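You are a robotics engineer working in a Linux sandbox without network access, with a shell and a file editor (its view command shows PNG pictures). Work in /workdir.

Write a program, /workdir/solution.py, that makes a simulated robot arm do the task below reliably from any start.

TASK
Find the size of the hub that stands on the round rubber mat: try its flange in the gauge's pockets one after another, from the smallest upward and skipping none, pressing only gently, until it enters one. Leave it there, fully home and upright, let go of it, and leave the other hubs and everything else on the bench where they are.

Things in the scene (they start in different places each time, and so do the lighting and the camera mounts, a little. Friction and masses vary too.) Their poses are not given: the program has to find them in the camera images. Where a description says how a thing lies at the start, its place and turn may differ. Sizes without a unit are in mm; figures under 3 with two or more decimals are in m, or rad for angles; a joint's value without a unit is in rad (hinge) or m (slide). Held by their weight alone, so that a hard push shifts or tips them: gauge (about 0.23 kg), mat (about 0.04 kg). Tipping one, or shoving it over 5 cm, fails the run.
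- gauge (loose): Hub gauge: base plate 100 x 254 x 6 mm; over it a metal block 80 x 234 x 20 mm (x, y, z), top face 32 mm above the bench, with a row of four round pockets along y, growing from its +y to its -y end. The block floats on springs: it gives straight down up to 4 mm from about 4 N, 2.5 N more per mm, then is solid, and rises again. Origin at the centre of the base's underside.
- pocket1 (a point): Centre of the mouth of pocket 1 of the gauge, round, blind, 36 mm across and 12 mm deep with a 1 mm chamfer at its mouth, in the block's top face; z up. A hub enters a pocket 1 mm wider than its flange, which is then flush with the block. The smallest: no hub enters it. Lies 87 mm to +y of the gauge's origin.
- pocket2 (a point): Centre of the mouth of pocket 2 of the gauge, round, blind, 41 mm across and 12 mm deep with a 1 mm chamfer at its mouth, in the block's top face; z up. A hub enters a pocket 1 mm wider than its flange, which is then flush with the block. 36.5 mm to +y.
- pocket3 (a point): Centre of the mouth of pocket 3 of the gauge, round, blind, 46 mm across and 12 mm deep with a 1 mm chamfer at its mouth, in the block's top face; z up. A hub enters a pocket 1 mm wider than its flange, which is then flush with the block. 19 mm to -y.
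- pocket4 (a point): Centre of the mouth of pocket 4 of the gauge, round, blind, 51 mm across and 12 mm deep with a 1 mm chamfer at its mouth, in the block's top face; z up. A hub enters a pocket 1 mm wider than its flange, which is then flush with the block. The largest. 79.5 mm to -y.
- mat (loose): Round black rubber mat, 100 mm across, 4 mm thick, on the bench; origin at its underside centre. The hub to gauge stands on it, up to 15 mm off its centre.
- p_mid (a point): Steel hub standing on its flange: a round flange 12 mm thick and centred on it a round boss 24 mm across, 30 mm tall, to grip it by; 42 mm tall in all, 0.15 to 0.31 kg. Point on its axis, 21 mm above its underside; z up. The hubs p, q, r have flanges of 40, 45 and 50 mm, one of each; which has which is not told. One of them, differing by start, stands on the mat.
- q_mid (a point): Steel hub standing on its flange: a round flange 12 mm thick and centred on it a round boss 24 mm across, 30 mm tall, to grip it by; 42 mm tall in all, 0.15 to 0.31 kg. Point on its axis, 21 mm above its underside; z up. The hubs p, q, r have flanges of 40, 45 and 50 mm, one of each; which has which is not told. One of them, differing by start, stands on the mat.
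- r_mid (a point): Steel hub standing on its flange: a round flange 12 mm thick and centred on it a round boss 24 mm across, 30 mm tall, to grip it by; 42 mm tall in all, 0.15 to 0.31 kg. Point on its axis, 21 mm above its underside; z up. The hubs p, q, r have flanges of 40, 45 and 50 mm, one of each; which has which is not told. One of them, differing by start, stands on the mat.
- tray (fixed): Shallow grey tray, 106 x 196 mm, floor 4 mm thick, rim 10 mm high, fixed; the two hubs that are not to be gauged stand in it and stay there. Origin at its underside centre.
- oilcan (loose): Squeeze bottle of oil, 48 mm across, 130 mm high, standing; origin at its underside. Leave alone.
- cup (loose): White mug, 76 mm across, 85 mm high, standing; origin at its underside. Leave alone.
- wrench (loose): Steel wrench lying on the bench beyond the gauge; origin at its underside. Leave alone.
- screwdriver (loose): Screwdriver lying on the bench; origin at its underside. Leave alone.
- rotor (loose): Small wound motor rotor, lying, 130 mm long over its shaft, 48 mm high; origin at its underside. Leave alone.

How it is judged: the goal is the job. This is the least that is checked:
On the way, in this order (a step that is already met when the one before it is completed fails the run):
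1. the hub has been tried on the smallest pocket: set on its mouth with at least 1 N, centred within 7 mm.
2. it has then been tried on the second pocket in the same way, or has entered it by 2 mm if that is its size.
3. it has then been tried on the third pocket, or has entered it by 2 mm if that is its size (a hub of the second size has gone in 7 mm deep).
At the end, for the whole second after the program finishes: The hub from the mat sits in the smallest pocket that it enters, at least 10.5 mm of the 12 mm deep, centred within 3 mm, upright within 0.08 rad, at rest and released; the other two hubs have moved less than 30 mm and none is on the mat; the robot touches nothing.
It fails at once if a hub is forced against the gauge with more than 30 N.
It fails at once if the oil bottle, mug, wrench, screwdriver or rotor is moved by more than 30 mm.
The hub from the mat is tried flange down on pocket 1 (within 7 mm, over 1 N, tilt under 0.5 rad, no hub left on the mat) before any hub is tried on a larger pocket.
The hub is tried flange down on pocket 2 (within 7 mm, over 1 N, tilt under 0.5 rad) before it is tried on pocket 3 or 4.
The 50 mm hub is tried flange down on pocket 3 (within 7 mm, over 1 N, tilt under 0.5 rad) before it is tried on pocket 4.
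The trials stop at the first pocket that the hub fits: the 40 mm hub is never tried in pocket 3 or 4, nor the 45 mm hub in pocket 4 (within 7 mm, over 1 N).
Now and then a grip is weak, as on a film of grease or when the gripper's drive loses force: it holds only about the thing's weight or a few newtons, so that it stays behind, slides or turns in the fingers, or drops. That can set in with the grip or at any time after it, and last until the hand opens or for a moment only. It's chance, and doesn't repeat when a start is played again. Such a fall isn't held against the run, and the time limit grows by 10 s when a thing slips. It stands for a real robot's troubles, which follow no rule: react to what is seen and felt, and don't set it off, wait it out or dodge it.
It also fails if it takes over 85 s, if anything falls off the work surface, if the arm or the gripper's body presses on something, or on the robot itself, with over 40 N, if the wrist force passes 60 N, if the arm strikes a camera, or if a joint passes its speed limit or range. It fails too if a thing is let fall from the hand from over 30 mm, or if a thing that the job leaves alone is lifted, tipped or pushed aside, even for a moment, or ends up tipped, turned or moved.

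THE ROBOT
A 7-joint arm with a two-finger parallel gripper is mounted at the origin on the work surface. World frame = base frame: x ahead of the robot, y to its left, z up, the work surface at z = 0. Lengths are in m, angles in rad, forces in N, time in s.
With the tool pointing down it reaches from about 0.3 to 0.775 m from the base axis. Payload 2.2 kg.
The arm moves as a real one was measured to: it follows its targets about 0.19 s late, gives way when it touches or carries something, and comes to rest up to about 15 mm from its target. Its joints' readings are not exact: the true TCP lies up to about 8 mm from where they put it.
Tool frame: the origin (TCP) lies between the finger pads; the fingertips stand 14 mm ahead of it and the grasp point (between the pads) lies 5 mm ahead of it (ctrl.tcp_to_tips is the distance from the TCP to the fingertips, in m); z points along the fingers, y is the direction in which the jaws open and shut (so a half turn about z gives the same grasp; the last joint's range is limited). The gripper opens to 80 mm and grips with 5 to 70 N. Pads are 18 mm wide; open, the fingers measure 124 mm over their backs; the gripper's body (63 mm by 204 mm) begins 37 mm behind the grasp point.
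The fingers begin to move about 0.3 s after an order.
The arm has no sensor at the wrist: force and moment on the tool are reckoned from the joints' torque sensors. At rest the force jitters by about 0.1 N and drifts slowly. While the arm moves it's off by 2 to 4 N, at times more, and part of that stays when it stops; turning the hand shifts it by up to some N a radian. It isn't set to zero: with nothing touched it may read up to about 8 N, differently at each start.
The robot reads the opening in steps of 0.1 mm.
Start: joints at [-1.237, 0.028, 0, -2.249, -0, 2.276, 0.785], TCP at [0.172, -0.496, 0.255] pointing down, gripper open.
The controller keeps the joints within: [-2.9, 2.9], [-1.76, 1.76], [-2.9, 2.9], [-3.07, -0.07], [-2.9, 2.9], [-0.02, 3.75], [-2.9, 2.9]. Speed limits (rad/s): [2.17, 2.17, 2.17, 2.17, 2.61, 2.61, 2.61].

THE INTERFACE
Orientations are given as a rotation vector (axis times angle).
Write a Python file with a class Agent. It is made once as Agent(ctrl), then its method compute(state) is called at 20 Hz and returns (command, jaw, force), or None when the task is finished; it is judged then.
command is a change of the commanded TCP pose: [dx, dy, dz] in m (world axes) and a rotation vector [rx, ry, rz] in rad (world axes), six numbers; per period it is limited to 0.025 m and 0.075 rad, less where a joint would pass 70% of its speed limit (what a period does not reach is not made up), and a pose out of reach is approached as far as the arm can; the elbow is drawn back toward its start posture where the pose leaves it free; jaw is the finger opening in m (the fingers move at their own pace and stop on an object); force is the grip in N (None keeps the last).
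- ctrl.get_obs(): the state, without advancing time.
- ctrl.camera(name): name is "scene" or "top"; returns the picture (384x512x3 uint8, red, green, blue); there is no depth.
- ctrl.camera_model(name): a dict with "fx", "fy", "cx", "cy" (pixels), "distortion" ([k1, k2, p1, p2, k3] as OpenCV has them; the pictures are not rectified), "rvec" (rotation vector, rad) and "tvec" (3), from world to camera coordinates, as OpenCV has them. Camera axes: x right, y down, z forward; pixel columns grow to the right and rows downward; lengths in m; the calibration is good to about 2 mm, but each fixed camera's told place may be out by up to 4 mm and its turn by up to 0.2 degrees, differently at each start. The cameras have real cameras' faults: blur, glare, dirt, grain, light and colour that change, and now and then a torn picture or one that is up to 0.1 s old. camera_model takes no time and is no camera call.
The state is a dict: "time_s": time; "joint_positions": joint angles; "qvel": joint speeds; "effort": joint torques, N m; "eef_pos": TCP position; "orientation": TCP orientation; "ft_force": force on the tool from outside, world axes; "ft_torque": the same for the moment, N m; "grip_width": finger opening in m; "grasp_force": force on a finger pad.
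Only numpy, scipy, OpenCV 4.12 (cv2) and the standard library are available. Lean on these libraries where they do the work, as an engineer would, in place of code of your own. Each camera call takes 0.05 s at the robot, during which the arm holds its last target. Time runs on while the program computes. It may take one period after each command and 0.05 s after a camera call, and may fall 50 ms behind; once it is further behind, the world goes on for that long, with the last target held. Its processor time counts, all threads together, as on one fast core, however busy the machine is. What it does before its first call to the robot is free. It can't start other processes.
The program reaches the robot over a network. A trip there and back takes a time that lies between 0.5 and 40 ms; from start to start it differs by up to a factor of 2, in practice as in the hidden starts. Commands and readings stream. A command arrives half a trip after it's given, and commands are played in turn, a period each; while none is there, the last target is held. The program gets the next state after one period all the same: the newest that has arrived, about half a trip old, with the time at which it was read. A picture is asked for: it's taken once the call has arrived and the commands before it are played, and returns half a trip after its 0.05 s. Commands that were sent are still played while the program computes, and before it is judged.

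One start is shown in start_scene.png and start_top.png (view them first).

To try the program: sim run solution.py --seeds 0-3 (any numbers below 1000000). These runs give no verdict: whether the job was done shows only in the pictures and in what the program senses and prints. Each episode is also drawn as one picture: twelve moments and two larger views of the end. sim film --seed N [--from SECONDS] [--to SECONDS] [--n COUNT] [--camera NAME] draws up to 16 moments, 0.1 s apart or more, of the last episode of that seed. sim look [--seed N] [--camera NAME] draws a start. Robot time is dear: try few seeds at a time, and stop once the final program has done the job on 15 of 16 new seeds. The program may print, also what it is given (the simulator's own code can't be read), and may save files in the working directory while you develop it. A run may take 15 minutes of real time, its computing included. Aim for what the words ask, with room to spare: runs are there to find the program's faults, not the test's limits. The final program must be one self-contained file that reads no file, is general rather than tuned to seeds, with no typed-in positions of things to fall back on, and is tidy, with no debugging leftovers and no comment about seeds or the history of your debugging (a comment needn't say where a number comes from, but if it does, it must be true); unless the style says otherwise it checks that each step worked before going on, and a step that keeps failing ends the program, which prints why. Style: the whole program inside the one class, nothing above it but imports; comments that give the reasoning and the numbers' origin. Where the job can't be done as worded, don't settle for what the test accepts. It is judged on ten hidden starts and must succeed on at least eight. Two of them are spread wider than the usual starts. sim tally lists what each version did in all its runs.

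View /workdir/start_scene.png

View /workdir/start_top.png

```bash
cd /workdir; ls -la; sim --help; sim run --help; sim look --help; sim film --help; nproc; python3 -c "import cv2,scipy;print(cv2.__version__,scipy.__version__)"
```

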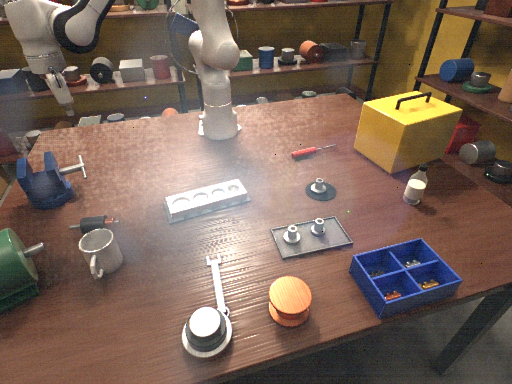

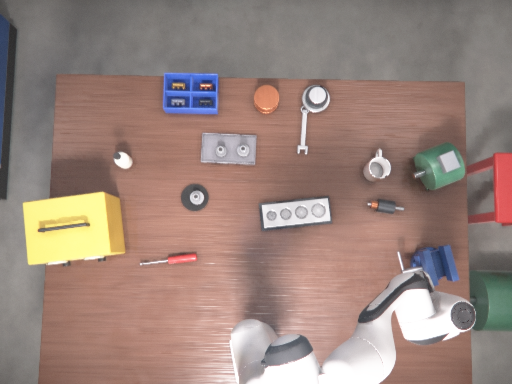

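```text
total 612
drwxr-xr-x  3 agent agent   4096 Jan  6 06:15 .
drwxr-xr-x 23 root  root    4096 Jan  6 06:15 ..
drwxr-xr-x  2 agent agent   4096 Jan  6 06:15 pics
-rw-r--r--  1 agent agent 358178 Jan  1  1970 start_scene.png
-rw-r--r--  1 agent agent 250589 Jan  1  1970 start_top.png
usage: sim [-h] {run,look,film,tally} ...

positional arguments:
  {run,look,film,tally}

options:
  -h, --help            show this help message and exit
usage: sim run [-h] [--seeds SEEDS] [--film] program

positional arguments:
  program

options:
  -h, --help     show this help message and exit
  --seeds SEEDS
  --film
usage: sim look [-h] [--seed SEED] [--camera CAMERA]

options:
  -h, --help       show this help message and exit
  --seed SEED
  --camera CAMERA
usage: sim film [-h] [--seed SEED] [--from START] [--to STOP] [--n N]
                [--camera CAMERA]

options:
  -h, --help       show this help message and exit
  --seed SEED
  --from START
  --to STOP
  --n N
  --camera CAMERA
4
4.12.0 1.16.1
```

```bash
cd /workdir; for s in 0 1 2 3 4 5; do sim look --seed $s --camera top; sim look --seed $s --camera scene; done; ls pics; sim tally; python3 -c "import matplotlib; print('mpl')"; python3 -c "import mujoco"
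```

```text
picture: /workdir/pics/look_1.png
picture: /workdir/pics/look_2.png
picture: /workdir/pics/look_3.png
picture: /workdir/pics/look_4.png
picture: /workdir/pics/look_5.png
picture: /workdir/pics/look_6.png
picture: /workdir/pics/look_7.png
picture: /workdir/pics/look_8.png
picture: /workdir/pics/look_9.png
picture: /workdir/pics/look_10.png
picture: /workdir/pics/look_11.png
picture: /workdir/pics/look_12.png
look_1.png
look_10.png
look_11.png
look_12.png
look_2.png
look_3.png
look_4.png
look_5.png
look_6.png
look_7.png
look_8.png
look_9.png
no runs yet
Traceback (most recent call last):
  File "<string>", line 1, in <module>
    import matplotlib; print('mpl')
    ^^^^^^^^^^^^^^^^^
ModuleNotFoundError: No module named 'matplotlib'
```

```bash
cd /workdir; python3 -c "
import cv2,numpy as np
im=[cv2.imread(f'pics/look_{i}.png') for i in range(1,13)]
print(im[0].shape)
cv2.imwrite('pics/m_top.png',np.vstack([np.hstack(im[0:6:2]),np.hstack(im[6::2])]))
cv2.imwrite('pics/m_sc.png',np.vstack([np.hstack(im[1:6:2]),np.hstack(im[7::2])]))
"
```

View /workdir/pics/m_top.png

View /workdir/pics/m_sc.png

```text
(384, 512, 3)
```

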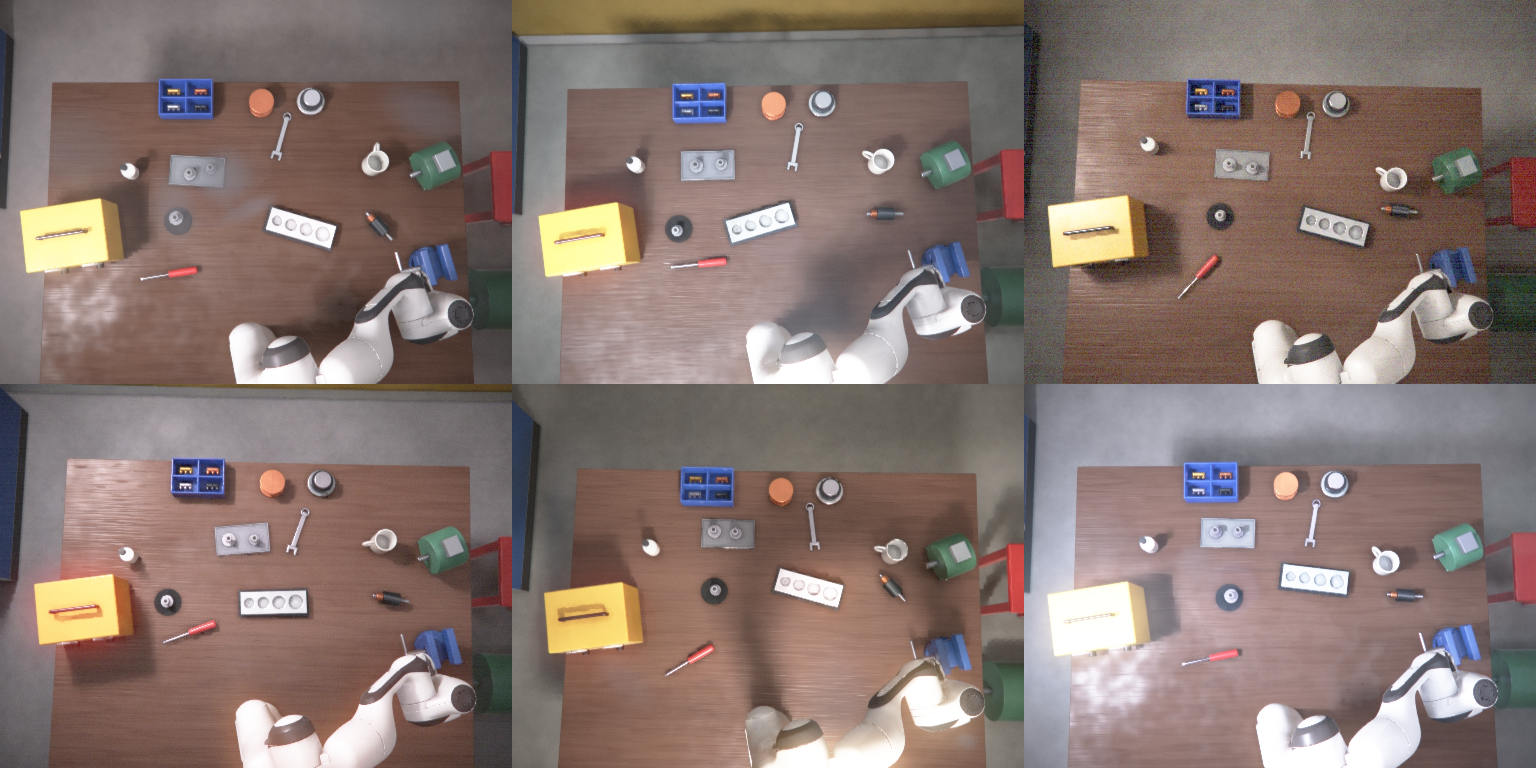

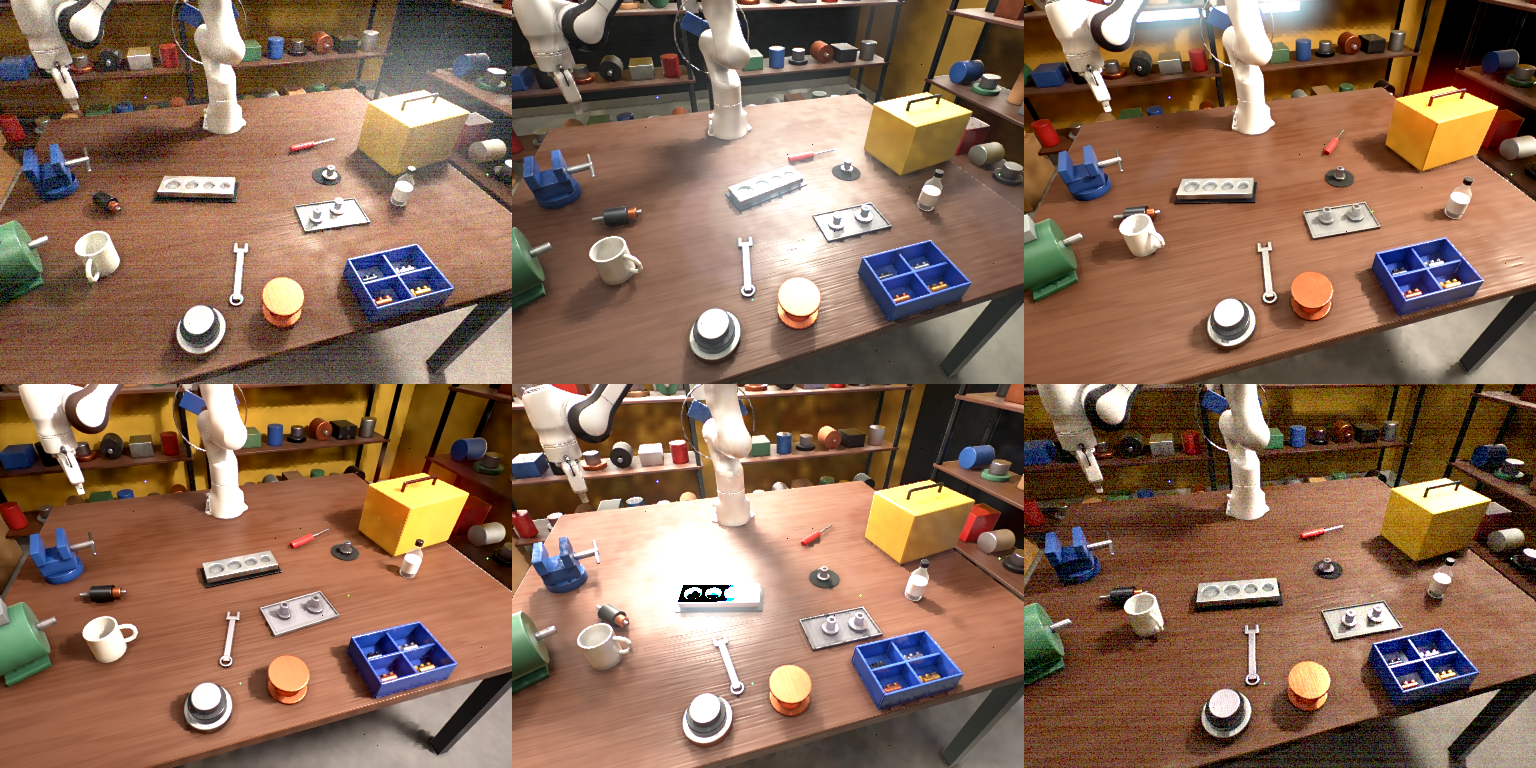

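```bash
cd /workdir; mkdir -p data dev; cat > dev/grab.py <<'E'
import numpy as np, pickle, time, os
class Agent:
    def __init__(s,ctrl):
        s.c=ctrl
    def compute(s,st):
        d=dict(st=st,m={n:s.c.camera_model(n) for n in('top','scene')})
        for n in('top','scene'):
            d[n]=[s.c.camera(n) for _ in range(7)]
        k=len(os.listdir('/workdir/data'))
        pickle.dump(d,open(f'/workdir/data/g{k:02d}.pkl','wb'))
        print(k,s.c.get_obs()['time_s'])
        if k==0: print(st,d['m'],[a for a in dir(s.c) if a[0]!='_'], s.c.tcp_to_tips)
        return None
E
time sim run dev/grab.py --seeds 0-0; time sim run dev/grab.py --seeds 1-3; ls data
```

```text
seed 0: ran (2.21 s)
  peaks (forces smoothed over 0.04 s; joint_speed as a share of its limit): {'wrist_N': 0.05, 'joint_speed': 0.0}
  printed:
    0 0.9
    {'time_s': 0.0, 'joint_positions': array([-1.23710232e+00,  2.88367006e-02,  1.04359472e-04, -2.24943457e+00,
           -4.41314858e-08,  2.27638197e+00,  7.85404198e-01]), 'qvel': array([-0.00265343, -0.00071886, -0.00172064, -0.00016869,  0.00101552,
            0.00413485,  0.00075998]), 'effort': array([ -1.41838583, -30.96452883,  -1.33254693,  22.64583783,
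             0.22861914,   2.837525  ,   0.13195972]), 'eef_pos': array([ 0.17189292, -0.49569023,  0.25385643]), 'orientation': array([-2.55870983e+00,  1.82090794e+00,  2.41438782e-03]), 'ft_force': array([ 2.05734194,  1.66752653, -2.64723747]), 'ft_torque': array([ 0.26437308, -0.2222215 ,  0.06493604]), 'grasp_force': 0.0, 'grip_width': 0.0805} {'top': {'fx': 488.0, 'fy': 488.0, 'cx': 255.58, 'cy': 200.78, 'distortion': array([0.0198, 0.    , 0.    , 0.    , 0.    ]), 'rvec': array([ 2.16140717, -2.17413986,  0.11570029]), 'tvec': array([0.0057239 , 0.50702976, 1.70510887])}, 'scene': {'fx': 305.84000000000003, 'fy': 305.84000000000003, 'cx': 256.62, 'cy': 190.54000000000002, 'distortion': array([0., 0., 0., 0., 0.]), 'rvec': array([ 1.87315104,  1.45036909, -0.66702629]), 'tvec': array([-0.14101613, -0.27255231,  1.32846301])}} ['MotionError', 'camera', 'camera_model', 'get_obs', 'tcp_to_tips'] 0.0136
1 run
seed 1: ran (2.11 s)
  peaks (forces smoothed over 0.04 s; joint_speed as a share of its limit): {'wrist_N': 0.05, 'joint_speed': 0.0}
  printed:
    3 0.8083
seed 2: ran (2.14 s)
  peaks (forces smoothed over 0.04 s; joint_speed as a share of its limit): {'wrist_N': 0.05, 'joint_speed': 0.0}
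  printed:
    2 0.8417
seed 3: ran (2.13 s)
  peaks (forces smoothed over 0.04 s; joint_speed as a share of its limit): {'wrist_N': 0.05, 'joint_speed': 0.0}
  printed:
    1 0.825
3 run
g00.pkl
g01.pkl
g02.pkl
g03.pkl

real	0m6.189s
user	0m0.038s
sys	0m0.014s

real	0m9.400s
user	0m0.041s
sys	0m0.000s
```

```bash
cd /workdir; sed -i "s|k=len(os.listdir('/workdir/data'))|k=int(abs(d['m']['top']['tvec'][0])*1e7)%100000+100|" dev/grab.py; sim run dev/grab.py --seeds 4-19 | grep -A3 seed | grep -v -e peaks -e printed | paste - - ; ls data
cat > dev/view.py <<'E'
import pickle,glob,cv2,numpy as np
T=[];S=[]
for f in sorted(glob.glob('data/g*.pkl')):
    d=pickle.load(open(f,'rb'))
    for n in('top','scene'):
        m=d['m'][n];R=cv2.Rodrigues(m['rvec'])[0]
        print(f,n,np.round(-R.T@m['tvec'],3),m['fx'],m['distortion'],end=' | ')
    print()
    for n,L,box in(('top',T,(150,370,170,270)),('scene',S,(140,370,150,250))):
        a=np.median(np.array(d[n]),0).astype(np.uint8)[box[2]:box[3],box[0]:box[1],::-1]
        L.append(cv2.resize(a,None,fx=2,fy=2,interpolation=cv2.INTER_CUBIC))
for n,L in(('t',T),('s',S)):
    cv2.imwrite(f'pics/v{n}.png',np.vstack([np.hstack(L[i:i+4]) for i in range(0,len(L)-3,4)]))
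E
python3 dev/view.py
```

View /workdir/pics/vt.png

View /workdir/pics/vs.png

```text
seed 4: ran (2.15 s)	    39653 0.85
seed 5: ran (2.13 s)	    31649 0.8333
seed 6: ran (2.13 s)	    75262 0.8333
seed 7: ran (2.18 s)	    15243 0.8667
seed 8: ran (2.14 s)	    56204 0.8417
seed 9: ran (2.13 s)	    19243 0.8333
seed 10: ran (2.21 s)	    25751 0.9
seed 11: ran (2.18 s)	    69356 0.875
seed 12: ran (2.49 s, 0.31 s of it while the program computed)	    28626 1.1833
seed 13: ran (2.18 s)	    86021 0.875
seed 14: ran (2.13 s)	    63209 0.8333
seed 15: ran (2.18 s)	    4644 0.8667
seed 16: ran (2.11 s)	    3349 0.8083
seed 17: ran (2.11 s)	    30993 0.8083
seed 18: ran (2.12 s)	    38684 0.8167
seed 19: ran (2.11 s)	    17254 0.8083
g00.pkl
g01.pkl
g02.pkl
g03.pkl
g15243.pkl
g17254.pkl
g19243.pkl
g25751.pkl
g28626.pkl
g30993.pkl
g31649.pkl
g3349.pkl
g38684.pkl
g39653.pkl
g4644.pkl
g56204.pkl
g63209.pkl
g69356.pkl
g75262.pkl
g86021.pkl
data/g00.pkl top [0.325 0.005 1.749] 488.0 [0.0198 0.     0.     0.     0.    ] | data/g00.pkl scene [ 1.186 -0.166  0.652] 305.84000000000003 [0. 0. 0. 0. 0.] | 
data/g01.pkl top [0.333 0.016 1.776] 488.0 [0.0198 0.     0.     0.     0.    ] | data/g01.pkl scene [ 1.204 -0.178  0.641] 305.84000000000003 [0. 0. 0. 0. 0.] | 
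data/g02.pkl top [0.319 0.033 1.775] 488.0 [0.0198 0.     0.     0.     0.    ] | data/g02.pkl scene [ 1.206 -0.162  0.64 ] 305.84000000000003 [0. 0. 0. 0. 0.] | 
data/g03.pkl top [0.31  0.015 1.772] 488.0 [0.0198 0.     0.     0.     0.    ] | data/g03.pkl scene [ 1.188 -0.188  0.615] 305.84000000000003 [0. 0. 0. 0. 0.] | 
data/g15243.pkl top [0.307 0.007 1.755] 488.0 [0.0198 0.     0.     0.     0.    ] | data/g15243.pkl scene [ 1.181 -0.185  0.614] 305.84000000000003 [0. 0. 0. 0. 0.] | 
data/g17254.pkl top [0.341 0.007 1.771] 488.0 [0.0198 0.     0.     0.     0.    ] | data/g17254.pkl scene [ 1.215 -0.174  0.629] 305.84000000000003 [0. 0. 0. 0. 0.] | 
data/g19243.pkl top [0.318 0.014 1.775] 488.0 [0.0198 0.     0.     0.     0.    ] | data/g19243.pkl scene [ 1.195 -0.16   0.626] 305.84000000000003 [0. 0. 0. 0. 0.] | 
data/g25751.pkl top [0.345 0.007 1.782] 488.0 [0.0198 0.     0.     0.     0.    ] | data/g25751.pkl scene [ 1.189 -0.163  0.637] 305.84000000000003 [0. 0. 0. 0. 0.] | 
data/g28626.pkl top [0.329 0.022 1.765] 488.0 [0.0198 0.     0.     0.     0.    ] | data/g28626.pkl scene [ 1.193 -0.162  0.65 ] 305.84000000000003 [0. 0. 0. 0. 0.] | 
data/g30993.pkl top [0.348 0.027 1.761] 488.0 [0.0198 0.     0.     0.     0.    ] | data/g30993.pkl scene [ 1.198 -0.184  0.638] 305.84000000000003 [0. 0. 0. 0. 0.] | 
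data/g31649.pkl top [0.319 0.028 1.763] 488.0 [0.0198 0.     0.     0.     0.    ] | data/g31649.pkl scene [ 1.191 -0.18   0.639] 305.84000000000003 [0. 0. 0. 0. 0.] | 
data/g3349.pkl top [ 0.321 -0.007  1.773] 488.0 [0.0198 0.     0.     0.     0.    ] | data/g3349.pkl scene [ 1.21  -0.171  0.627] 305.84000000000003 [0. 0. 0. 0. 0.] | 
data/g38684.pkl top [ 3.290e-01 -1.000e-03  1.776e+00] 488.0 [0.0198 0.     0.     0.     0.    ] | data/g38684.pkl scene [ 1.198 -0.163  0.62 ] 305.84000000000003 [0. 0. 0. 0. 0.] | 
data/g39653.pkl top [0.31  0.002 1.776] 488.0 [0.0198 0.     0.     0.     0.    ] | data/g39653.pkl scene [ 1.202 -0.152  0.639] 305.84000000000003 [0. 0. 0. 0. 0.] | 
data/g4644.pkl top [0.315 0.02  1.775] 488.0 [0.0198 0.     0.     0.     0.    ] | data/g4644.pkl scene [ 1.189 -0.191  0.626] 305.84000000000003 [0. 0. 0. 0. 0.] | 
data/g56204.pkl top [0.341 0.025 1.766] 488.0 [0.0198 0.     0.     0.     0.    ] | data/g56204.pkl scene [ 1.218 -0.168  0.614] 305.84000000000003 [0. 0. 0. 0. 0.] | 
data/g63209.pkl top [0.34  0.014 1.768] 488.0 [0.0198 0.     0.     0.     0.    ] | data/g63209.pkl scene [ 1.205 -0.178  0.632] 305.84000000000003 [0. 0. 0. 0. 0.] | 
data/g69356.pkl top [0.317 0.008 1.781] 488.0 [0.0198 0.     0.     0.     0.    ] | data/g69356.pkl scene [ 1.181 -0.15   0.638] 305.84000000000003 [0. 0. 0. 0. 0.] | 
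data/g75262.pkl top [3.470e-01 1.000e-03 1.764e+00] 488.0 [0.0198 0.     0.     0.     0.    ] | data/g75262.pkl scene [ 1.187 -0.174  0.645] 305.84000000000003 [0. 0. 0. 0. 0.] | 
data/g86021.pkl top [0.343 0.012 1.777] 488.0 [0.0198 0.     0.     0.     0.    ] | data/g86021.pkl scene [ 1.211 -0.167  0.642] 305.84000000000003 [0. 0. 0. 0. 0.] |
```

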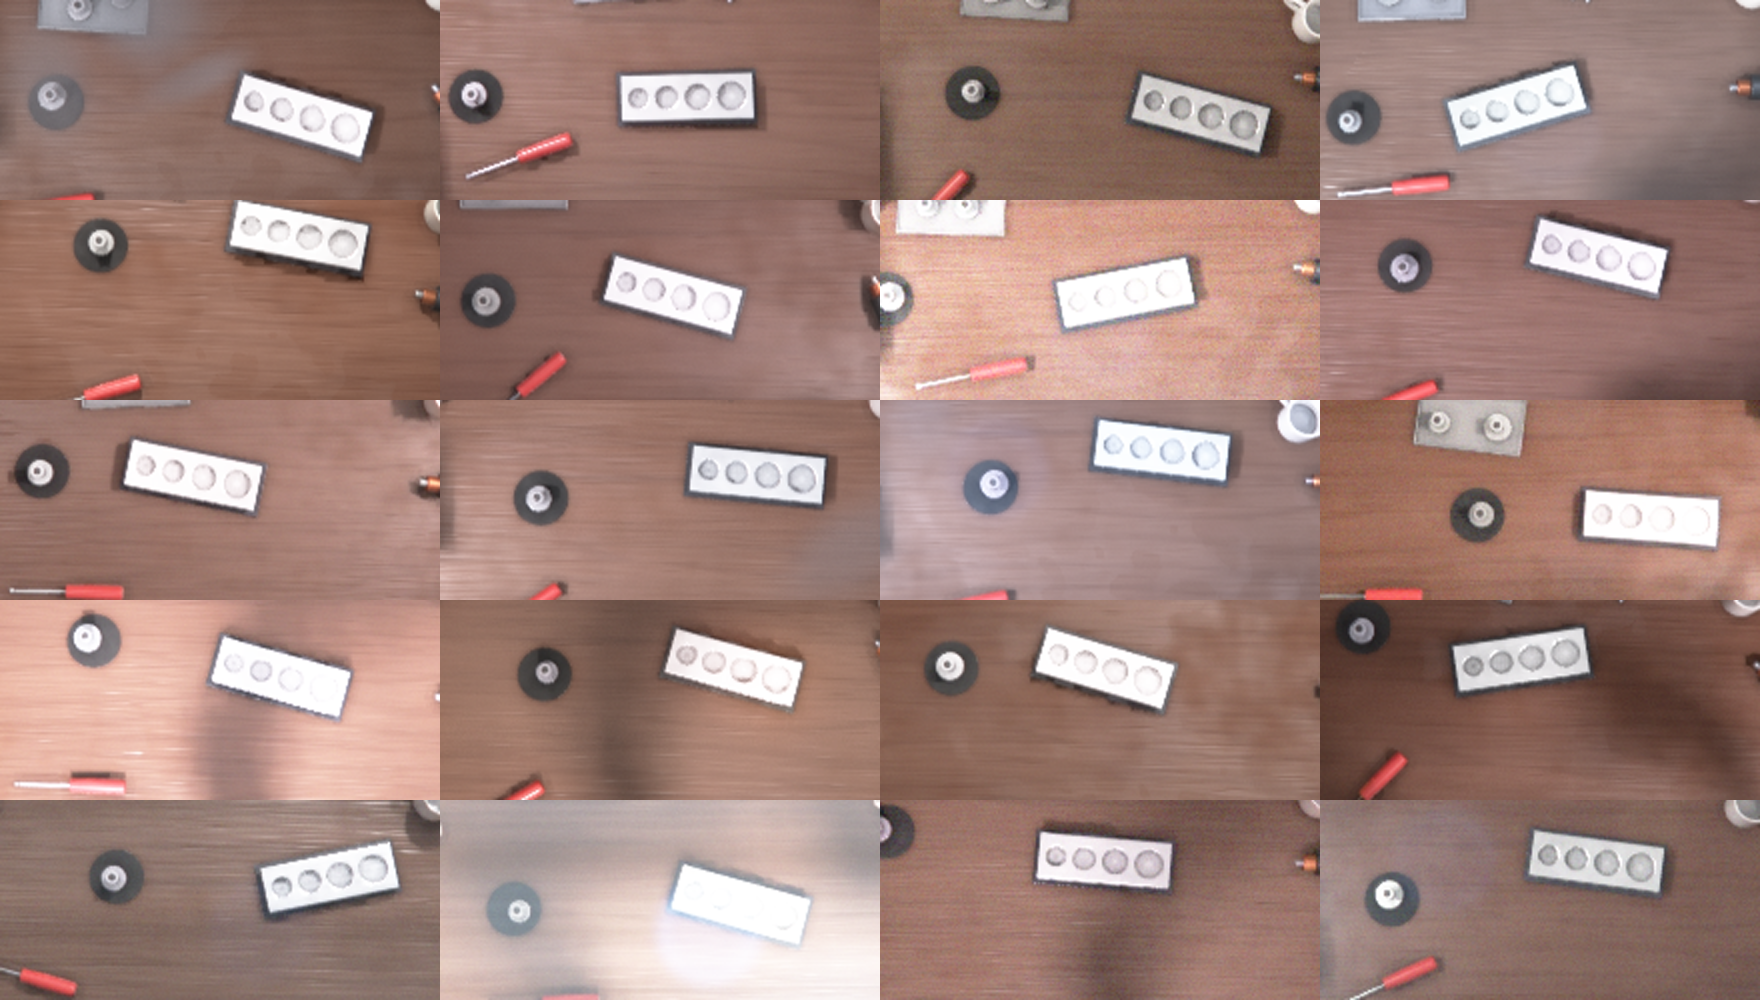

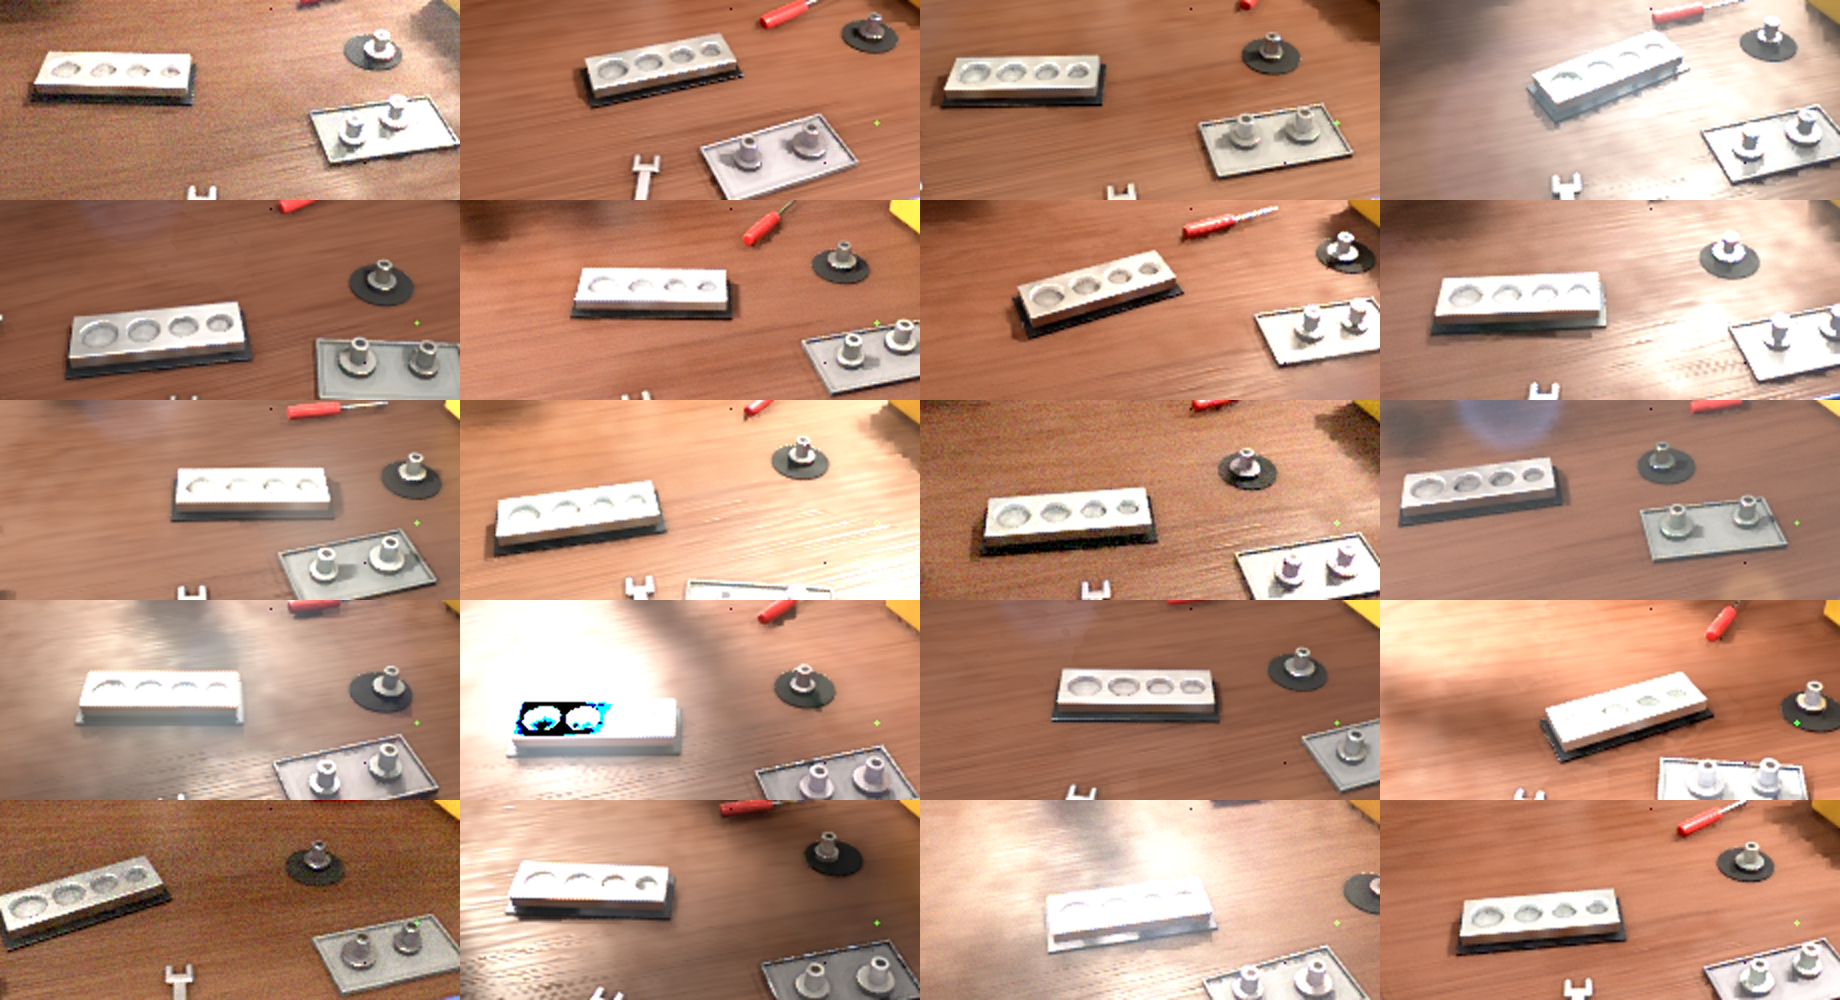

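```bash
cd /workdir; cat > dev/vis0.py <<'E'
import pickle,glob,cv2,numpy as np,time
def project(m,P):
    R=cv2.Rodrigues(m['rvec'])[0];c=P@R.T+m['tvec'];x=c[...,:2]/c[...,2:]
    r2=(x**2).sum(-1,keepdims=True);x=x*(1+m['distortion'][0]*r2)
    return x*[m['fx'],m['fy']]+[m['cx'],m['cy']]
def ortho(m,img,xs,ys,z,it=cv2.INTER_LINEAR):
    X,Y=np.meshgrid(xs,ys,indexing='ij');uv=project(m,np.stack([X,Y,X*0+z],-1)).astype(np.float32)
    return cv2.remap(img,uv[...,0],uv[...,1],it)
if __name__=='__main__':
  L=[]
  for f in sorted(glob.glob('data/g*.pkl')):
    d=pickle.load(open(f,'rb'));m=d['m']['top']
    img=np.mean(np.sort(np.array(d['top']),0)[1:-1],0).astype(np.float32)
    xs=np.arange(.2,.85,.003);ys=np.arange(-.5,.55,.003)
    o=ortho(m,img,xs,ys,.004);g=np.log(o[...,0]+10)
    a=np.arange(-22,23)*.003;r=np.hypot(*np.meshgrid(a,a))
    T=((r>.052)&(r<.064))/((r>.052)&(r<.064)).sum()-((r>.036)&(r<.047))/((r>.036)&(r<.047)).sum()
    s=cv2.filter2D(g,-1,T);i,j=np.unravel_index(s.argmax(),s.shape)
    print(f,xs[i],ys[j],s.max())
    a=np.arange(-.06,.06,.0004)
    L.append(np.clip(ortho(m,img,xs[i]-a,ys[j]-a,.004,cv2.INTER_CUBIC),0,255).astype(np.uint8)[...,::-1])
  cv2.imwrite('pics/h.png',np.vstack([np.hstack(L[i:i+5]) for i in range(0,20,5)]))
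E
python3 dev/vis0.py
```

View /workdir/pics/h.png

```text
data/g00.pkl 0.7130000000000005 -0.5 0.36373246
data/g01.pkl 0.4190000000000002 0.34600000000000075 0.6570292
data/g02.pkl 0.45200000000000023 0.22000000000000064 0.64117974
data/g03.pkl 0.4130000000000002 0.34000000000000075 0.51469076
data/g15243.pkl 0.5300000000000002 0.22900000000000065 0.609126
data/g17254.pkl 0.44600000000000023 0.3010000000000007 0.5596002
data/g19243.pkl 0.45800000000000024 0.3850000000000008 0.47446308
data/g25751.pkl 0.47300000000000025 0.23200000000000065 0.56449634
data/g28626.pkl 0.49100000000000027 0.3130000000000007 0.64356095
data/g30993.pkl 0.4250000000000002 0.23200000000000065 0.64824295
data/g31649.pkl 0.45800000000000024 0.1900000000000006 0.49567482
data/g3349.pkl 0.4250000000000002 0.12100000000000055 0.6370856
data/g38684.pkl 0.5210000000000004 0.24400000000000066 0.5624037
data/g39653.pkl 0.48800000000000027 0.21700000000000064 0.6314312
data/g4644.pkl 0.47900000000000026 0.2860000000000007 0.4542221
data/g56204.pkl 0.5630000000000004 0.3040000000000007 0.577709
data/g63209.pkl 0.45500000000000024 0.1780000000000006 0.45483607
data/g69356.pkl 0.4220000000000002 0.2770000000000007 0.27640218
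data/g75262.pkl 0.5660000000000003 0.3730000000000008 0.56363606
data/g86021.pkl 0.4430000000000002 0.2680000000000007 0.46631038
```

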